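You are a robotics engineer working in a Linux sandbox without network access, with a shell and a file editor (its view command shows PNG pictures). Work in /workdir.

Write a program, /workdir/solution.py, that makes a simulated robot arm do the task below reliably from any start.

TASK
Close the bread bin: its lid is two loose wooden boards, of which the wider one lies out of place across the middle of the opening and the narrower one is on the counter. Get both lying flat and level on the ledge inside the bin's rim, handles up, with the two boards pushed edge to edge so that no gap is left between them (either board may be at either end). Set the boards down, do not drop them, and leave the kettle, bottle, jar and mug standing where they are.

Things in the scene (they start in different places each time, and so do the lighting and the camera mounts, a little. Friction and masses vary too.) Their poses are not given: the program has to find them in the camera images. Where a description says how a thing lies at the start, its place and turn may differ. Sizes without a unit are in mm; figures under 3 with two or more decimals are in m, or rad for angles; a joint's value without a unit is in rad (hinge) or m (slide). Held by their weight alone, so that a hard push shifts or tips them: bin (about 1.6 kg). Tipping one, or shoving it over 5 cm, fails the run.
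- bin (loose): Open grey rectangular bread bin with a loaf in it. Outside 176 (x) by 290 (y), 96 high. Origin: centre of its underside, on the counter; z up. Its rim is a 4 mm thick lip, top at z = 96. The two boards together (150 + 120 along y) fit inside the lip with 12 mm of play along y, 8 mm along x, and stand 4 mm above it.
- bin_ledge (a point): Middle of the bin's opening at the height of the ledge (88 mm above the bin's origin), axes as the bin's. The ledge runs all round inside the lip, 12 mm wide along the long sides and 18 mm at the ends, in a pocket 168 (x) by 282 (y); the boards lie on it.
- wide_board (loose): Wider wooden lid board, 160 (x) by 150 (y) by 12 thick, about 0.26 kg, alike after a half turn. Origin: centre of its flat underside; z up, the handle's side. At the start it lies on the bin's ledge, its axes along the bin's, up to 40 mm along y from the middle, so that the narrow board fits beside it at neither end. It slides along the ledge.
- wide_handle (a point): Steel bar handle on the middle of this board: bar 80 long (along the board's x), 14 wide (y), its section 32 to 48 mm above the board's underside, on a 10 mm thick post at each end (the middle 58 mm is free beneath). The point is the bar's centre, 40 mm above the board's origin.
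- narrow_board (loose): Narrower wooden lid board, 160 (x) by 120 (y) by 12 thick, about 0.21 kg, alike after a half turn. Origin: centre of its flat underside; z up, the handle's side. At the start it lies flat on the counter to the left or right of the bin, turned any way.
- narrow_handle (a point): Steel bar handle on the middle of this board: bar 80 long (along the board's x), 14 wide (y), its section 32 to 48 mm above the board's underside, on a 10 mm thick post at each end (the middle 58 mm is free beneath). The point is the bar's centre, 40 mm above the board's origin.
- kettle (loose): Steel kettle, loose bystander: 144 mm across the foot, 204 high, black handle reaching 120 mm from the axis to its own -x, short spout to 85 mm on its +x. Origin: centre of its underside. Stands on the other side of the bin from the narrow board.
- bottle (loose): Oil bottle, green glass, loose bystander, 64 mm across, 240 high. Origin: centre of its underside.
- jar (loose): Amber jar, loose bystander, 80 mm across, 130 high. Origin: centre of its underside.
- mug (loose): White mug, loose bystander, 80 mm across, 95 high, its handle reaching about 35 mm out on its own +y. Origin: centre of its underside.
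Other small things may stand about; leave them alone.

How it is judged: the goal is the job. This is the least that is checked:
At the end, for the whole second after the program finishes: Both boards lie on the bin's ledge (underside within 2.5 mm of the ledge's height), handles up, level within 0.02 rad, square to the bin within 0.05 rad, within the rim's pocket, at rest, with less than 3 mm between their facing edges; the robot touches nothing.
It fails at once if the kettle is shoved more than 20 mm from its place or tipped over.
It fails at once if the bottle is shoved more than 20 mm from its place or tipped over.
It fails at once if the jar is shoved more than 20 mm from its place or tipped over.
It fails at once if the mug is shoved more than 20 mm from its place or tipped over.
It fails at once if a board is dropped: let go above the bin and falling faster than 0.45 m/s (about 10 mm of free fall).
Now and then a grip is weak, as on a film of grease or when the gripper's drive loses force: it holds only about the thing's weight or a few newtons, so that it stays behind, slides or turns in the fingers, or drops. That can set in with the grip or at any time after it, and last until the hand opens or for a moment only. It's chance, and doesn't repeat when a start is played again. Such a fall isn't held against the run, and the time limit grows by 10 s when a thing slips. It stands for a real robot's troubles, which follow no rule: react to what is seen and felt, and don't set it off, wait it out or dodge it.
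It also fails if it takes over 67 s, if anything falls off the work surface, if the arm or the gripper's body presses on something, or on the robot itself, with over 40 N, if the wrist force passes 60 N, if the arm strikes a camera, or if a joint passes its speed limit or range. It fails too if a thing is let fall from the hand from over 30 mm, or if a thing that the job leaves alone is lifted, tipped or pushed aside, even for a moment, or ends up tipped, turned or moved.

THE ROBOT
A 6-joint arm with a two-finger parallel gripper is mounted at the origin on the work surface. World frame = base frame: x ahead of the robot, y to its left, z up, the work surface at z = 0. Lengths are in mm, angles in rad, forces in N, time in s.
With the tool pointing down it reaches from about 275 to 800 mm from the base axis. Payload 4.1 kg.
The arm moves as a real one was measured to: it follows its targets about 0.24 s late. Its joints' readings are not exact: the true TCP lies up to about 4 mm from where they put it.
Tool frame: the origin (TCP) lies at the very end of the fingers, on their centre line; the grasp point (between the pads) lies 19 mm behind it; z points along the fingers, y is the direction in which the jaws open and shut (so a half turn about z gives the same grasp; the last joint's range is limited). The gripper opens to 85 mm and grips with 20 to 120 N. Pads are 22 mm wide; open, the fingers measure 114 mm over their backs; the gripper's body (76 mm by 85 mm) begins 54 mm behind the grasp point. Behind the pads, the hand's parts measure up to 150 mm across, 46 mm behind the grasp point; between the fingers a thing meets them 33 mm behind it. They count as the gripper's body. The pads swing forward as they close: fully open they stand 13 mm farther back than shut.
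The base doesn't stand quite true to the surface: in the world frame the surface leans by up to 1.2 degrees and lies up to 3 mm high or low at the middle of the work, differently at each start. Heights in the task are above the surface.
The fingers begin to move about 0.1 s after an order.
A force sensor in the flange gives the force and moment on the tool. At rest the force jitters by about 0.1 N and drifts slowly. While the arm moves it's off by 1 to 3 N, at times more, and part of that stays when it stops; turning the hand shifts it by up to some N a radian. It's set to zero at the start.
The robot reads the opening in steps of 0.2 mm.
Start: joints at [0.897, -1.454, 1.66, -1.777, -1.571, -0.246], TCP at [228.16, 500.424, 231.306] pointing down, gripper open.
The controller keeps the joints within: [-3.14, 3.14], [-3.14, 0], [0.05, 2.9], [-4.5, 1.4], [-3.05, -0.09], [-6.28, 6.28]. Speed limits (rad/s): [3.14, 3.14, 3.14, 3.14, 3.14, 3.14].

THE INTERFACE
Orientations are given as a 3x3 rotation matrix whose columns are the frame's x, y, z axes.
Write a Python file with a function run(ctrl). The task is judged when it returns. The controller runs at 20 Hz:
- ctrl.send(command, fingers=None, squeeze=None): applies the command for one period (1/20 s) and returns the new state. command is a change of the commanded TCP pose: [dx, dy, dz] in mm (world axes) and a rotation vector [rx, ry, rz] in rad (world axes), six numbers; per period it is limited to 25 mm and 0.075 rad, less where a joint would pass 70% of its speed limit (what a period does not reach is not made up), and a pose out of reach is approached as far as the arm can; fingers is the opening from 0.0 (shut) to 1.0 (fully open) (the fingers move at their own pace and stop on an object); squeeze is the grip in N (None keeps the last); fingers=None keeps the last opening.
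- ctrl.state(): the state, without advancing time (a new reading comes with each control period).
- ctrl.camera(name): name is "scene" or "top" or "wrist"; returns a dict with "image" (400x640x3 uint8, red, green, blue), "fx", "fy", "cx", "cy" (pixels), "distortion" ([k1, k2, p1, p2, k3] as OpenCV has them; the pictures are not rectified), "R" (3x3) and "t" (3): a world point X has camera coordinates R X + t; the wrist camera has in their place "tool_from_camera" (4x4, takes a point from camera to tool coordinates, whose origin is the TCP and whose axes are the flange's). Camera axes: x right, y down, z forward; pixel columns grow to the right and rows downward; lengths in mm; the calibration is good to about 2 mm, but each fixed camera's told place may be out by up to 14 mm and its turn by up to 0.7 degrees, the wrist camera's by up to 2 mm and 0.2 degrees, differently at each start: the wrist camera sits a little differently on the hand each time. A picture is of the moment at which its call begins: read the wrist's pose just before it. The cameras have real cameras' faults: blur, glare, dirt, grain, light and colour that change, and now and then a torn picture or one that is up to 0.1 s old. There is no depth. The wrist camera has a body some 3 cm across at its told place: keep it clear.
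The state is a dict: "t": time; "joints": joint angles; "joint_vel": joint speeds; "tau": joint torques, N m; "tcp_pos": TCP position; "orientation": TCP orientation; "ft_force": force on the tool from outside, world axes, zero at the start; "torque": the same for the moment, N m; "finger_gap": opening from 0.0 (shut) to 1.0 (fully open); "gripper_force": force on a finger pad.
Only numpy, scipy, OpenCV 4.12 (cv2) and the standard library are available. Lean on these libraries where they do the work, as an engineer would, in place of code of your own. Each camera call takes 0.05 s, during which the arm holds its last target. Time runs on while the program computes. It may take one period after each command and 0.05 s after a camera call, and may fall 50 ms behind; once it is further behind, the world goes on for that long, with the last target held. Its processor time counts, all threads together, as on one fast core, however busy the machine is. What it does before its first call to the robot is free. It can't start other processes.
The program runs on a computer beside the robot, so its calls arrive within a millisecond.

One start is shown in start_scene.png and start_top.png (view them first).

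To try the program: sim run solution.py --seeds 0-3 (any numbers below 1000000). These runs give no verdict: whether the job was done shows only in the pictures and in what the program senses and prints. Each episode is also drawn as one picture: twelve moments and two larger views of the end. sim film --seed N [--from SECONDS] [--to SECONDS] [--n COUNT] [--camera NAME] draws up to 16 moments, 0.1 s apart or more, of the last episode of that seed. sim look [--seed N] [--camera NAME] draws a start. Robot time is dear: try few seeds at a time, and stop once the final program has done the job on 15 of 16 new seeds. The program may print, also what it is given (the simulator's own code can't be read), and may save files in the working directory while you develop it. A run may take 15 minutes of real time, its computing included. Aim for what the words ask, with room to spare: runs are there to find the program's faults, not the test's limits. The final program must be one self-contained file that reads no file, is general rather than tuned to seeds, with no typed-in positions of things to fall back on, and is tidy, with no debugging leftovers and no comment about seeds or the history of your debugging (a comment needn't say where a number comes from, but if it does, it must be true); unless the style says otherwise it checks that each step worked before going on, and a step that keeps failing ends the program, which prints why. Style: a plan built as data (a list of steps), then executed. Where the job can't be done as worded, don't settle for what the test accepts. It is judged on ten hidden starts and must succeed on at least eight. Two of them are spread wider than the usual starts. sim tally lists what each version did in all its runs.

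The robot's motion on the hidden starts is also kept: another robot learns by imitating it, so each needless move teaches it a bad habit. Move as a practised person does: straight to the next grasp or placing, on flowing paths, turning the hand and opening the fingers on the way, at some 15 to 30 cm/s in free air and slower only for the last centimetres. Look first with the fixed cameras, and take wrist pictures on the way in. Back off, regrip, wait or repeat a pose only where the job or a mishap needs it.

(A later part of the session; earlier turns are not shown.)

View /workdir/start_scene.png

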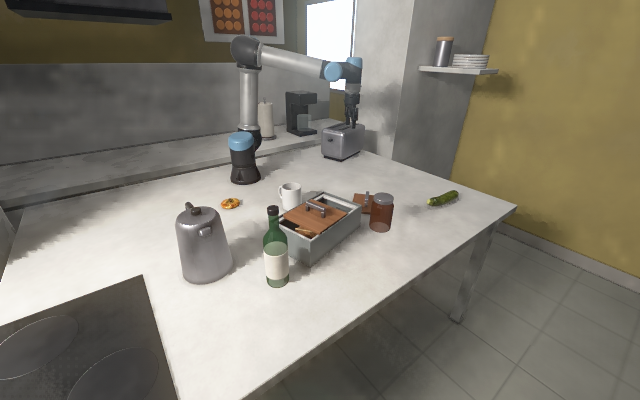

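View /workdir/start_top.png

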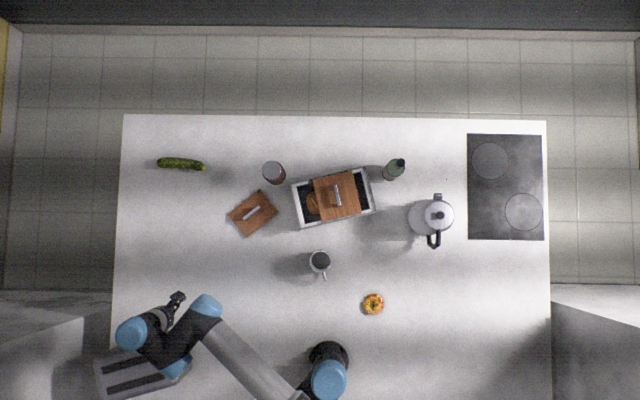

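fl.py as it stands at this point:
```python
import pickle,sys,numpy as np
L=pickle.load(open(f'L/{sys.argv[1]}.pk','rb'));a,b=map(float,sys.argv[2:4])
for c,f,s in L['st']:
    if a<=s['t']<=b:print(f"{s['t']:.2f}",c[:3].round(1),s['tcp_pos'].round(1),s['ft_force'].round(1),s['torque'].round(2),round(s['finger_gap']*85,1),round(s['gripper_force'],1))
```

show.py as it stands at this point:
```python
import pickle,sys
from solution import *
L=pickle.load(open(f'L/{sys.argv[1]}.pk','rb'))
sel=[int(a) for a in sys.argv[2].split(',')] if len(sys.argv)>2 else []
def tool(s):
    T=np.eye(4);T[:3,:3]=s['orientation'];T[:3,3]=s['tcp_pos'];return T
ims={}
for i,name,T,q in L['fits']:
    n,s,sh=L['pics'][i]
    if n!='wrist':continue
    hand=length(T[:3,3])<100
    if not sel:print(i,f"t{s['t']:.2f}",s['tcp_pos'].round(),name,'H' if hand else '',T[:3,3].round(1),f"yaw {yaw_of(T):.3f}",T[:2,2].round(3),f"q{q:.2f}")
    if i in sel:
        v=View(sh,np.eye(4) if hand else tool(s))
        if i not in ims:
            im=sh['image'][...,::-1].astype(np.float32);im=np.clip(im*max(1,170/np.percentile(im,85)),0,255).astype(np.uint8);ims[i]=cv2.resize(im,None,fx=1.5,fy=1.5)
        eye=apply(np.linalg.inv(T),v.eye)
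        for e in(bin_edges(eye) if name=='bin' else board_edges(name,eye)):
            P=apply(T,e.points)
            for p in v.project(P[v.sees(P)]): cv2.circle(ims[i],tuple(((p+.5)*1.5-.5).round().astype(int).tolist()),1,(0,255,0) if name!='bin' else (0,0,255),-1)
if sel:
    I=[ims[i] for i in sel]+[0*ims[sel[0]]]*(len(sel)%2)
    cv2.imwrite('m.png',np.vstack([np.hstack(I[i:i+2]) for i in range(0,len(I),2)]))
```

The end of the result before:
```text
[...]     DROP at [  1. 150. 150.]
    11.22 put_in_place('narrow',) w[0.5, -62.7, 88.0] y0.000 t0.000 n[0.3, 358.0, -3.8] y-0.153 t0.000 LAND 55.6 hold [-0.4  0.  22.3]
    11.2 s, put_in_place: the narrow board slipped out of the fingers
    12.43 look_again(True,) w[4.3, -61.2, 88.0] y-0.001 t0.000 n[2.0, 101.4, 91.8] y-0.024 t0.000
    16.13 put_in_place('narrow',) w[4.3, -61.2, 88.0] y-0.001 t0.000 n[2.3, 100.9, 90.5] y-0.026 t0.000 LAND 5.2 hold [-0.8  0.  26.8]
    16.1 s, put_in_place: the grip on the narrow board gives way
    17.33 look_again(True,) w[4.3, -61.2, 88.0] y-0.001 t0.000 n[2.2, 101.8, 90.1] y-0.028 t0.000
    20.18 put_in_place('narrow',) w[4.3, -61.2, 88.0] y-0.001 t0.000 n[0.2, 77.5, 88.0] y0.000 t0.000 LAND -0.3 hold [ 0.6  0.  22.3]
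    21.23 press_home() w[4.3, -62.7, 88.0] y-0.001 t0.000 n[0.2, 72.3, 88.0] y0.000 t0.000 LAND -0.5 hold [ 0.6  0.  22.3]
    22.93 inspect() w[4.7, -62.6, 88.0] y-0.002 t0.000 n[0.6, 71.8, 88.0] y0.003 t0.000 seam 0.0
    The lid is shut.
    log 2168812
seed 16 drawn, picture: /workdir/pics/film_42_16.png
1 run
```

```bash
cd /workdir; python fl.py 2168812 14.0 16.2 | cut -c1-120; python show.py 2168812 | awk '$1>=18'; echo 205 > dropy; sim run dev.py --seeds 17-18; echo 235 > dropy;  sim run dev.py --seeds 19-19
```

```text
14.03 [-0.  -0.  -1.8] [535.5 141.9 131.3] [-4.3  3.  -1.3] [ 0.09  0.17 -0.13] 47.9 0.0
14.08 [-0.  -0.  -0.6] [535.3 141.8 127.4] [-4.8  3.3 -0.7] [ 0.11  0.19 -0.16] 47.9 0.0
14.13 [0. 0. 0.] [535.2 141.8 124.2] [-5.8  2.4 -0.1] [ 0.11  0.22 -0.17] 47.9 0.0
14.18 [0. 0. 0.] [535.1 141.8 121.7] [-4.6  3.5 -0.4] [ 0.11  0.2  -0.16] 47.9 0.0
14.23 [0. 0. 0.] [535.1 141.8 119.8] [-4.3  3.3  0.2] [ 0.12  0.19 -0.16] 47.9 0.0
14.28 [0. 0. 0.] [535.  141.8 118.5] [-5.1  2.9 -0.3] [ 0.12  0.19 -0.15] 47.9 0.0
14.33 [0. 0. 0.] [534.9 141.8 117.6] [-5.   3.  -0.4] [ 0.13  0.18 -0.15] 42.2 0.0
14.38 [0. 0. 0.] [534.9 141.8 117. ] [-5.2  3.4 -0.5] [ 0.12  0.19 -0.16] 34.7 0.0
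14.43 [0. 0. 0.] [534.9 141.8 116.5] [-5.1  2.9 -0.1] [ 0.13  0.22 -0.16] 27.3 0.0
14.48 [0. 0. 0.] [534.9 141.8 116.3] [-5.5  3.1 -0.2] [ 0.11  0.21 -0.18] 19.8 0.0
14.53 [0. 0. 0.] [535.  141.8 116.2] [-9.   0.9 11.8] [ 0.21  1.07 -0.15] 13.2 61.0
14.63 [0.  0.  1.9] [535.2 141.9 116.5] [-7.4  2.5  8.8] [ 0.47  0.81 -0.13] 13.2 58.4
14.68 [0.  0.  3.7] [535.2 141.9 116.6] [-6.5  3.4  7. ] [ 0.65  0.55 -0.13] 13.2 58.3
14.73 [0.  0.  5.6] [535.1 142.  117. ] [-4.7  4.   3.1] [ 0.68  0.14 -0.15] 13.0 58.3
14.78 [-0.  -0.   7.5] [534.9 141.9 117.9] [-4.7  1.8 -3.8] [-0.06  0.21 -0.13] 13.0 58.4
14.83 [-0.  -0.3  9.4] [534.6 141.8 120. ] [-4.9  3.2 -3.1] [ 0.09  0.21 -0.15] 13.0 58.4
14.93 [-0.1 -0.9 10.9] [534.8 141.7 128.3] [-4.4  2.1 -1.9] [ 0.11  0.18 -0.16] 13.0 58.4
14.98 [-0.2 -1.5  8.5] [534.8 141.6 133.1] [-5.   2.8 -2.9] [ 0.13  0.16 -0.16] 13.0 58.4
15.03 [-0.3 -2.2  6.5] [534.8 141.3 138.7] [-6.   3.2 -3.2] [ 0.11  0.2  -0.15] 13.0 58.4
15.08 [-0.3 -2.8  4. ] [534.8 140.7 145.1] [-4.9  3.  -2. ] [ 0.13  0.19 -0.16] 13.0 58.4
15.13 [-0.4 -3.3  1.5] [534.8 139.7 151.7] [-5.9  3.4 -1.9] [ 0.17  0.2  -0.15] 13.0 58.4
15.23 [-0.5 -4.2 -0.8] [534.5 136.5 162.8] [-5.3  3.1 -1.5] [ 0.12  0.19 -0.16] 13.0 58.4
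15.28 [-0.4 -3.3 -3.3] [534.3 134.6 166.6] [-4.   3.6 -1.6] [ 0.15  0.17 -0.15] 13.0 58.4
15.33 [-0.3 -2.6 -6. ] [534.  132.5 169. ] [-5.   3.4 -1.4] [ 0.13  0.18 -0.15] 13.0 58.4
15.38 [-0.2 -1.5 -8.3] [533.7 130.1 169.9] [-6.   2.6 -1. ] [ 0.1   0.2  -0.16] 13.0 58.4
15.43 [-0.1 -0.5 -7. ] [533.4 127.5 168.8] [-5.2  2.4 -0.6] [ 0.09  0.23 -0.17] 13.0 58.4
15.53 [-0.  -0.1 -5.9] [532.8 123.3 162.2] [-4.9  1.8 -0.9] [ 0.05  0.2  -0.17] 13.0 58.4
15.58 [-0. -0. -5.] [532.5 121.8 158.4] [-5.1  2.4 -1.4] [ 0.05  0.21 -0.15] 13.0 58.4
15.63 [ 0.   0.  -4.2] [532.4 120.8 154.3] [-4.6  3.2 -0.1] [ 0.07  0.23 -0.16] 13.0 58.4
15.68 [ 0.   0.  -3.5] [532.3 120.  150.1] [-5.5  2.6 -1.5] [ 0.06  0.24 -0.16] 13.0 58.4
15.73 [ 0.  0. -3.] [532.3 119.5 145.7] [-4.7  3.1 -2. ] [ 0.1   0.22 -0.16] 13.0 58.4
15.83 [-0.5  0.  -2.5] [532.1 118.9 137.8] [-5.   3.6 -3. ] [ 0.11  0.2  -0.17] 13.0 58.4
15.88 [-0.3  0.  -2.1] [532.  118.8 134.7] [-5.2  2.8 -1.4] [ 0.07  0.22 -0.15] 13.0 58.4
15.93 [-0.2  0.  -1.8] [531.9 118.7 132. ] [-4.2  2.1 -2.4] [ 0.05  0.2  -0.14] 13.0 58.4
15.98 [-0.2  0.  -1.5] [531.7 118.6 129.5] [-4.6  2.2 -2. ] [ 0.08  0.21 -0.14] 13.0 58.4
16.03 [-0.1  0.  -1.3] [531.5 118.6 127.2] [-5.   2.4 -1.8] [ 0.07  0.22 -0.15] 13.0 58.4
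16.13 [0.8 0.  8.2] [531.1 118.6 123.4] [-3.8  3.1 -2. ] [ 0.11  0.17 -0.16] 13.0 58.4
18 t9.82 [559. 397. 126.] narrow  [558.4 396.1 102.8] yaw -0.247 [-0.021  0.005] q1.00
19 t10.12 [556. 372. 166.] narrow  [555.9 371.1 143.2] yaw -0.228 [-0.025  0.005] q1.00
20 t10.43 [551. 310. 175.] narrow  [550.3 309.3 151.9] yaw -0.198 [-0.023  0.005] q1.00
21 t10.72 [544. 239. 175.] narrow  [543.7 238.  153.6] yaw -0.165 [-0.013  0.002] q0.91
22 t11.03 [537. 169. 175.] narrow  [536.7 168.2 152.7] yaw -0.133 [-0.019  0.003] q1.00
23 t12.43 [512. 152. 274.] bin  [525.4  43.8   3.6] yaw -0.111 [ 0. -0.] q0.57
23 t12.43 [512. 152. 274.] wide  [522.  -19.8  91.3] yaw -0.097 [-0. -0.] q0.95
23 t12.43 [512. 152. 274.] narrow  [ 5.581e+02  3.979e+02 -5.000e-01] yaw -0.248 [-0. -0.] q0.00
23 t12.43 [512. 152. 274.] narrow  [535.3 142.3  95.1] yaw 3.022 [ 0. -0.] q0.99
23 t12.43 [512. 152. 274.] bin  [526.1  41.3   2.9] yaw -0.083 [ 0. -0.] q0.72
23 t12.43 [512. 152. 274.] wide  [522.  -19.8  91.3] yaw -0.097 [-0. -0.] q0.95
23 t12.43 [512. 152. 274.] narrow  [535.3 142.3  95.1] yaw 3.022 [ 0. -0.] q0.99
24 t12.73 [511. 152. 275.] narrow  [535.6 142.2  95.4] yaw -0.120 [ 0. -0.] q0.99
25 t12.93 [519. 149. 275.] narrow  [536.  142.   94.7] yaw -0.123 [ 0. -0.] q0.98
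26 t13.13 [527. 146. 268.] narrow  [535.7 141.9  94.4] yaw -0.122 [ 0. -0.] q0.98
27 t13.33 [533. 143. 244.] narrow  [535.3 141.7  94.4] yaw -0.120 [ 0. -0.] q0.98
28 t13.53 [536. 142. 206.] narrow  [534.8 141.8  93.7] yaw -0.122 [ 0. -0.] q0.98
29 t13.73 [536. 142. 168.] narrow  [534.4 141.9  93.3] yaw -0.123 [ 0. -0.] q0.98
30 t14.53 [535. 142. 116.] narrow  [534.2 144.5  93.8] yaw -0.121 [ 0.004 -0.001] q1.00
31 t14.83 [535. 142. 120.] narrow  [534.  144.5  98.4] yaw -0.121 [-0.018  0.002] q1.00
32 t15.13 [535. 140. 152.] narrow  [534.2 142.5 130.5] yaw -0.114 [-0.015  0.002] q1.00
33 t15.43 [533. 128. 169.] narrow  [532.7 130.3 141.9] yaw -0.105 [-0.002  0.   ] q0.74
34 t15.73 [532. 120. 146.] narrow  [531.6 122.3 118.8] yaw -0.097 [-0.005  0.   ] q0.74
34 t15.73 [532. 120. 146.] wide  [520.1 -22.9  91.3] yaw -0.097 [-0. -0.] q0.98
35 t16.03 [532. 119. 127.] narrow  [531.  121.3 100.3] yaw -0.095 [-0.074  0.007] q0.89
36 t16.13 [531. 119. 123.] narrow  [530.4 121.3 101.4] yaw -0.095 [-0.026  0.002] q1.00
37 t17.33 [536. 139. 121.] narrow  [533.9 142.9  93.4] yaw -0.124 [-0. -0.] q1.00
38 t17.98 [534. 143. 116.] narrow  [535.  145.3  93.6] yaw -0.126 [ 0.003 -0.001] q1.00
39 t18.28 [534. 143. 120.] narrow  [534.8 145.4  98.5] yaw -0.126 [-0.017  0.002] q1.00
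40 t18.58 [534. 141. 151.] narrow  [534.8 143.3 130.5] yaw -0.118 [-0.02   0.002] q1.00
41 t18.88 [531. 128. 169.] narrow  [532.2 130.8 142. ] yaw -0.109 [-0.014  0.001] q0.72
42 t19.18 [529. 120. 146.] narrow  [530.1 122.5 119. ] yaw -0.100 [-0.007  0.001] q0.73
42 t19.18 [529. 120. 146.] wide  [520.  -23.1  91.3] yaw -0.097 [-0. -0.] q0.98
43 t19.48 [529. 119. 127.] narrow  [529.8 121.5 102.3] yaw -0.098 [-0.054  0.005] q0.98
43 t19.48 [529. 119. 127.] wide  [520.3 -19.7  91.3] yaw -0.097 [-0. -0.] q0.00
44 t21.43 [528. 113. 113.] narrow  [528.9 113.7  91.3] yaw -0.093 [ 0. -0.] q1.00
45 t22.93 [498.  46. 243.] bin  [521.9  41.7   3.3] yaw -0.096 [ 0. -0.] q0.00
45 t22.93 [498.  46. 243.] wide  [520.7 -21.1  91.3] yaw -0.098 [-0. -0.] q0.99
45 t22.93 [498.  46. 243.] narrow  [529.4 113.2  91.3] yaw -0.092 [ 0. -0.] q0.98
seed 17: ran (25.72 s, 0.72 s of it while the program computed)
  peaks (forces smoothed over 0.04 s; joint_speed as a share of its limit): {'wrist_N': 14.97, 'joint_speed': 0.21}
  printed:
    5.81 put_in_place('wide',) w[0.3, -63.0, 88.0] y0.000 t0.000 n[-76.8, 355.4, 1.8] y1.145 t0.000 LAND -0.9 hold [-1.2  0.  22.4]
    DROP at [-33. 195. 149.]
    11.81 put_in_place('narrow',) w[0.9, -63.0, 88.0] y0.000 t0.000 n[-79.0, 356.2, 4.0] y1.163 t0.000 LAND 61.1 hold [-0.6  0.  22.6]
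    11.8 s, put_in_place: the narrow board slipped out of the fingers
    13.16 look_again(True,) w[1.9, -59.8, 88.0] y-0.018 t0.000 n[-14.8, 133.6, 100.0] y0.310 t0.058
    15.7 s, reach: the wrist camera does not show the bin
    17.23 look_again(False,) w[1.8, -61.9, 88.0] y0.003 t0.000 n[-14.3, 130.6, 97.7] y0.292 t0.058
    21.52 put_in_place('narrow',) w[1.8, -61.9, 88.0] y0.003 t0.000 n[0.2, 77.0, 88.0] y0.000 t0.000 LAND 1.7 hold [-0.9  0.  22.7]
    22.68 press_home() w[1.8, -63.3, 88.0] y0.003 t0.000 n[0.2, 71.7, 88.0] y0.000 t0.000 LAND 1.3 hold [-0.9  0.  22.7]
    24.38 inspect() w[0.8, -61.5, 88.0] y-0.007 t0.000 n[1.7, 71.8, 88.0] y-0.002 t0.000 seam 0.0
    The lid is shut.
    log 2169446
seed 18: ran (39.29 s, 5.44 s of it while the program computed)
  peaks (forces smoothed over 0.04 s; joint_speed as a share of its limit): {'wrist_N': 18.18, 'joint_speed': 0.48}
  printed:
    5.29 put_in_place('wide',) w[0.3, -62.8, 88.0] y-0.000 t0.000 n[-91.6, 319.9, 0.5] y-1.284 t0.000 LAND -0.5 hold [-2.1  0.  22.4]
    DROP at [-49. 205. 149.]
    11.04 put_in_place('narrow',) w[1.2, -62.8, 88.0] y-0.000 t0.000 n[-95.6, 323.9, -1.1] y-1.272 t0.000 LAND 61.4 hold [ 0.8  0.  22.6]
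    11.0 s, put_in_place: the narrow board slipped out of the fingers
    11.2 s, put_down: the narrow board slipped out of the fingers
    17.38 look_again(True,) w[1.5, -62.4, 88.0] y-0.005 t0.000 n[-96.7, 322.4, -1.2] y-1.277 t0.000
    17.4 s, look_again: the narrow board cannot be found lying handle up
    22.44 look_again(False,) w[1.4, -62.3, 88.0] y-0.005 t0.000 n[-96.8, 322.4, -1.2] y-1.277 t0.000
    22.4 s, look_again: the narrow board cannot be found lying handle up
    27.58 look_again(False,) w[1.5, -62.4, 88.0] y-0.005 t0.000 n[-96.8, 322.3, -1.2] y-1.276 t0.000
    27.6 s, look_again: the narrow board cannot be found lying handle up
    32.62 look_again(False,) w[1.4, -62.4, 88.0] y-0.004 t0.000 n[-96.8, 322.3, -1.3] y-1.276 t0.001
    32.6 s, look_again: the narrow board cannot be found lying handle up
    37.64 look_again(False,) w[1.4, -62.3, 88.0] y-0.005 t0.001 n[-96.8, 322.3, -1.3] y-1.276 t0.001
    37.6 s, look_again: the narrow board cannot be found lying handle up
    Giving up: this step has failed 4 times.
    log 2169693
seed 17 drawn, picture: /workdir/pics/film_44_17.png
seed 18 drawn, picture: /workdir/pics/film_44_18.png
2 run
seed 19: ran (22.96 s, 0.21 s of it while the program computed)
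  peaks (forces smoothed over 0.04 s; joint_speed as a share of its limit): {'wrist_N': 13.02, 'joint_speed': 0.31}
  printed:
    5.80 put_in_place('wide',) w[0.2, -62.9, 88.0] y-0.000 t0.000 n[-274.9, 284.0, 1.1] y-0.891 t0.000 LAND -1.0 hold [-1.1  0.  22.5]
    DROP at [-244.  226.  147.]
    11.40 put_in_place('narrow',) w[1.4, -62.9, 88.0] y-0.000 t0.000 n[-274.2, 288.6, -0.7] y-0.887 t0.000 LAND 60.8 hold [ 0.3  0.  23.1]
    11.4 s, put_in_place: the narrow board slipped out of the fingers
    12.75 look_again(True,) w[1.4, -62.9, 88.0] y-0.000 t0.000 n[-204.4, 165.8, 0.5] y-0.610 t0.000
    18.71 put_in_place('narrow',) w[1.4, -62.9, 88.0] y-0.000 t0.000 n[0.1, 76.6, 88.0] y-0.000 t0.000 LAND -1.0 hold [-0.3  0.  22.5]
    19.91 press_home() w[1.4, -64.3, 88.0] y-0.000 t0.000 n[0.1, 70.7, 88.0] y-0.000 t0.000 LAND -1.4 hold [-0.3  0.  22.5]
    21.61 inspect() w[1.4, -60.9, 88.0] y-0.007 t0.000 n[1.9, 73.5, 88.0] y0.003 t0.000 seam 0.0
    The lid is shut.
    log 2170255
seed 19 drawn, picture: /workdir/pics/film_45_19.png
1 run
```

View /workdir/pics/film_44_18.png

```bash
cd /workdir; python - <<'E'
import pickle,cv2,numpy as np
L=pickle.load(open('L/2169693.pk','rb'));P=[p for p in L['pics'] if 11<p[1]['t']<17.5]
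print([(i,round(p[1]['t'],1)) for i,p in enumerate(L['pics']) if 11<p[1]['t']<17.5])
I=[p[2]['image'][...,::-1] for p in P][:6];I+=[0*I[0]]*(6-len(I))
cv2.imwrite('m.png',np.vstack([np.hstack(I[:3]),np.hstack(I[3:])]))
E
python fl.py 2169693 10.6 11.6
```

View /workdir/m.png

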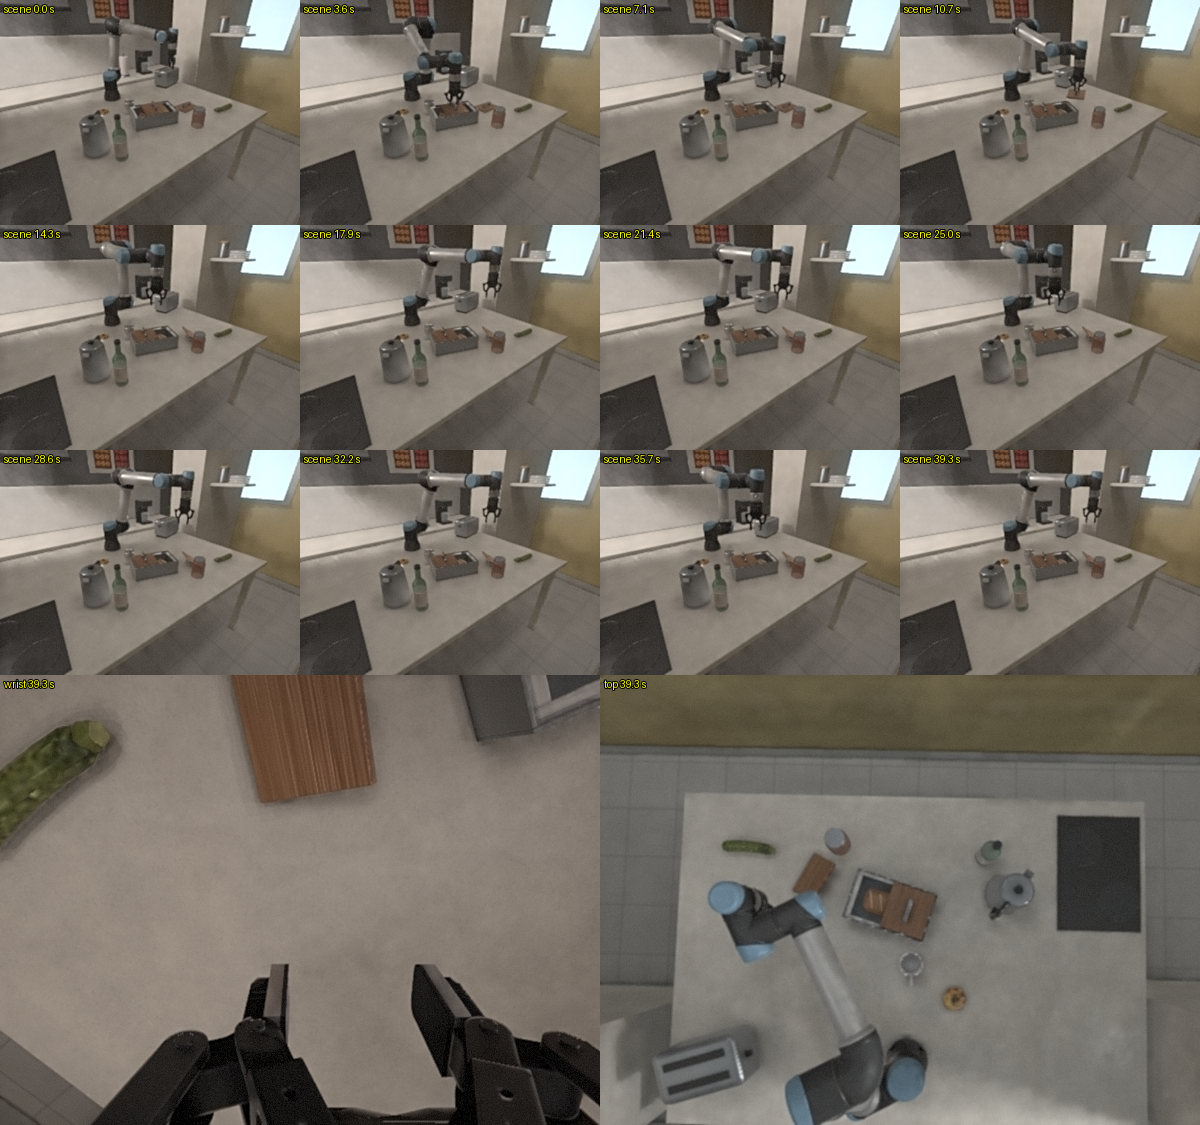

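```text
[(19, 11.0), (20, 12.7), (21, 13.0), (22, 14.6), (23, 14.9), (24, 17.0), (25, 17.4)]
10.64 [  1.2 -14.4   0. ] [550.5 279.4 174.1] [ 4.8  1.7 -2.4] [-0.01 -0.03 -0.18] 13.0 59.4
10.69 [  1.2 -14.4   0. ] [551.4 268.4 174.2] [ 5.2  0.9 -1.6] [ 0.06 -0.03 -0.19] 13.0 59.4
10.74 [  1.2 -14.4   0. ] [552.4 256.7 174.2] [ 5.5  1.3 -1.8] [ 0.07 -0.02 -0.19] 13.0 59.4
10.79 [  1.2 -13.8   0. ] [553.6 244.3 174.3] [5.5 0.4 0.3] [ 0.05 -0.02 -0.19] 18.7 0.0
10.84 [-0.8 12.1 -0. ] [554.8 231.4 174.4] [5.9 2.2 0.3] [ 0.01 -0.02 -0.17] 26.2 0.0
10.89 [-0.8 12.1 -0. ] [555.8 219.5 174.4] [ 6.5 -2.   0.2] [-0.32 -0.05 -0.16] 29.6 0.0
10.94 [-0.8 12.1 -0. ] [556.3 211.9 174.4] [ 6.2 -2.2 -1.1] [-0.37 -0.05 -0.18] 29.8 0.0
10.99 [-0.8 12.1 -0. ] [556.5 209.4 174.5] [ 5.4 -1.6 -1. ] [-0.31 -0.04 -0.17] 23.9 0.0
11.04 [-0.8 12.1 -0. ] [556.2 211.1 174.4] [ 6.5 -1.1 -0.8] [-0.23 -0.03 -0.19] 16.4 0.0
11.14 [-0.2  1.9  0. ] [555.5 222.4 174.4] [ 6.   0.5 -0.5] [ 0.02 -0.02 -0.18] 1.7 0.0
11.19 [  1.  -11.9   0. ] [555.  228.5 174.4] [ 6.1 -0.2  0.6] [ 0.07 -0.01 -0.19] 0.0 0.0
11.24 [  1.  -11.9   0. ] [554.6 232.9 174.4] [5.  2.9 0.2] [ 0.24 -0.02 -0.19] 0.0 0.0
11.29 [0. 0. 0.] [554.5 234.1 174.4] [5.4 1.8 0.3] [ 0.19 -0.   -0.2 ] 0.0 0.0
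11.34 [0. 0. 0.] [554.6 232.4 174.3] [5.2 0.9 0.1] [ 0.03 -0.01 -0.19] 0.0 0.0
11.39 [0. 0. 0.] [554.8 230.1 174.3] [4.6 0.3 0.3] [-0.04 -0.02 -0.17] 6.0 0.0
11.44 [0. 0. 0.] [555.  228.  174.4] [5.2 0.9 0.8] [-0.05 -0.02 -0.18] 13.2 0.0
11.49 [0. 0. 0.] [555.2 226.3 174.4] [ 5.5  1.2 -0.2] [-0.05 -0.02 -0.18] 20.7 0.0
11.54 [0. 0. 0.] [555.3 225.1 174.4] [5.  1.2 0.3] [-0.04 -0.03 -0.17] 28.1 0.0
11.59 [0.  0.  1.9] [555.4 224.2 174.4] [5.2 1.1 0.8] [-0.01 -0.02 -0.16] 35.6 0.0
```

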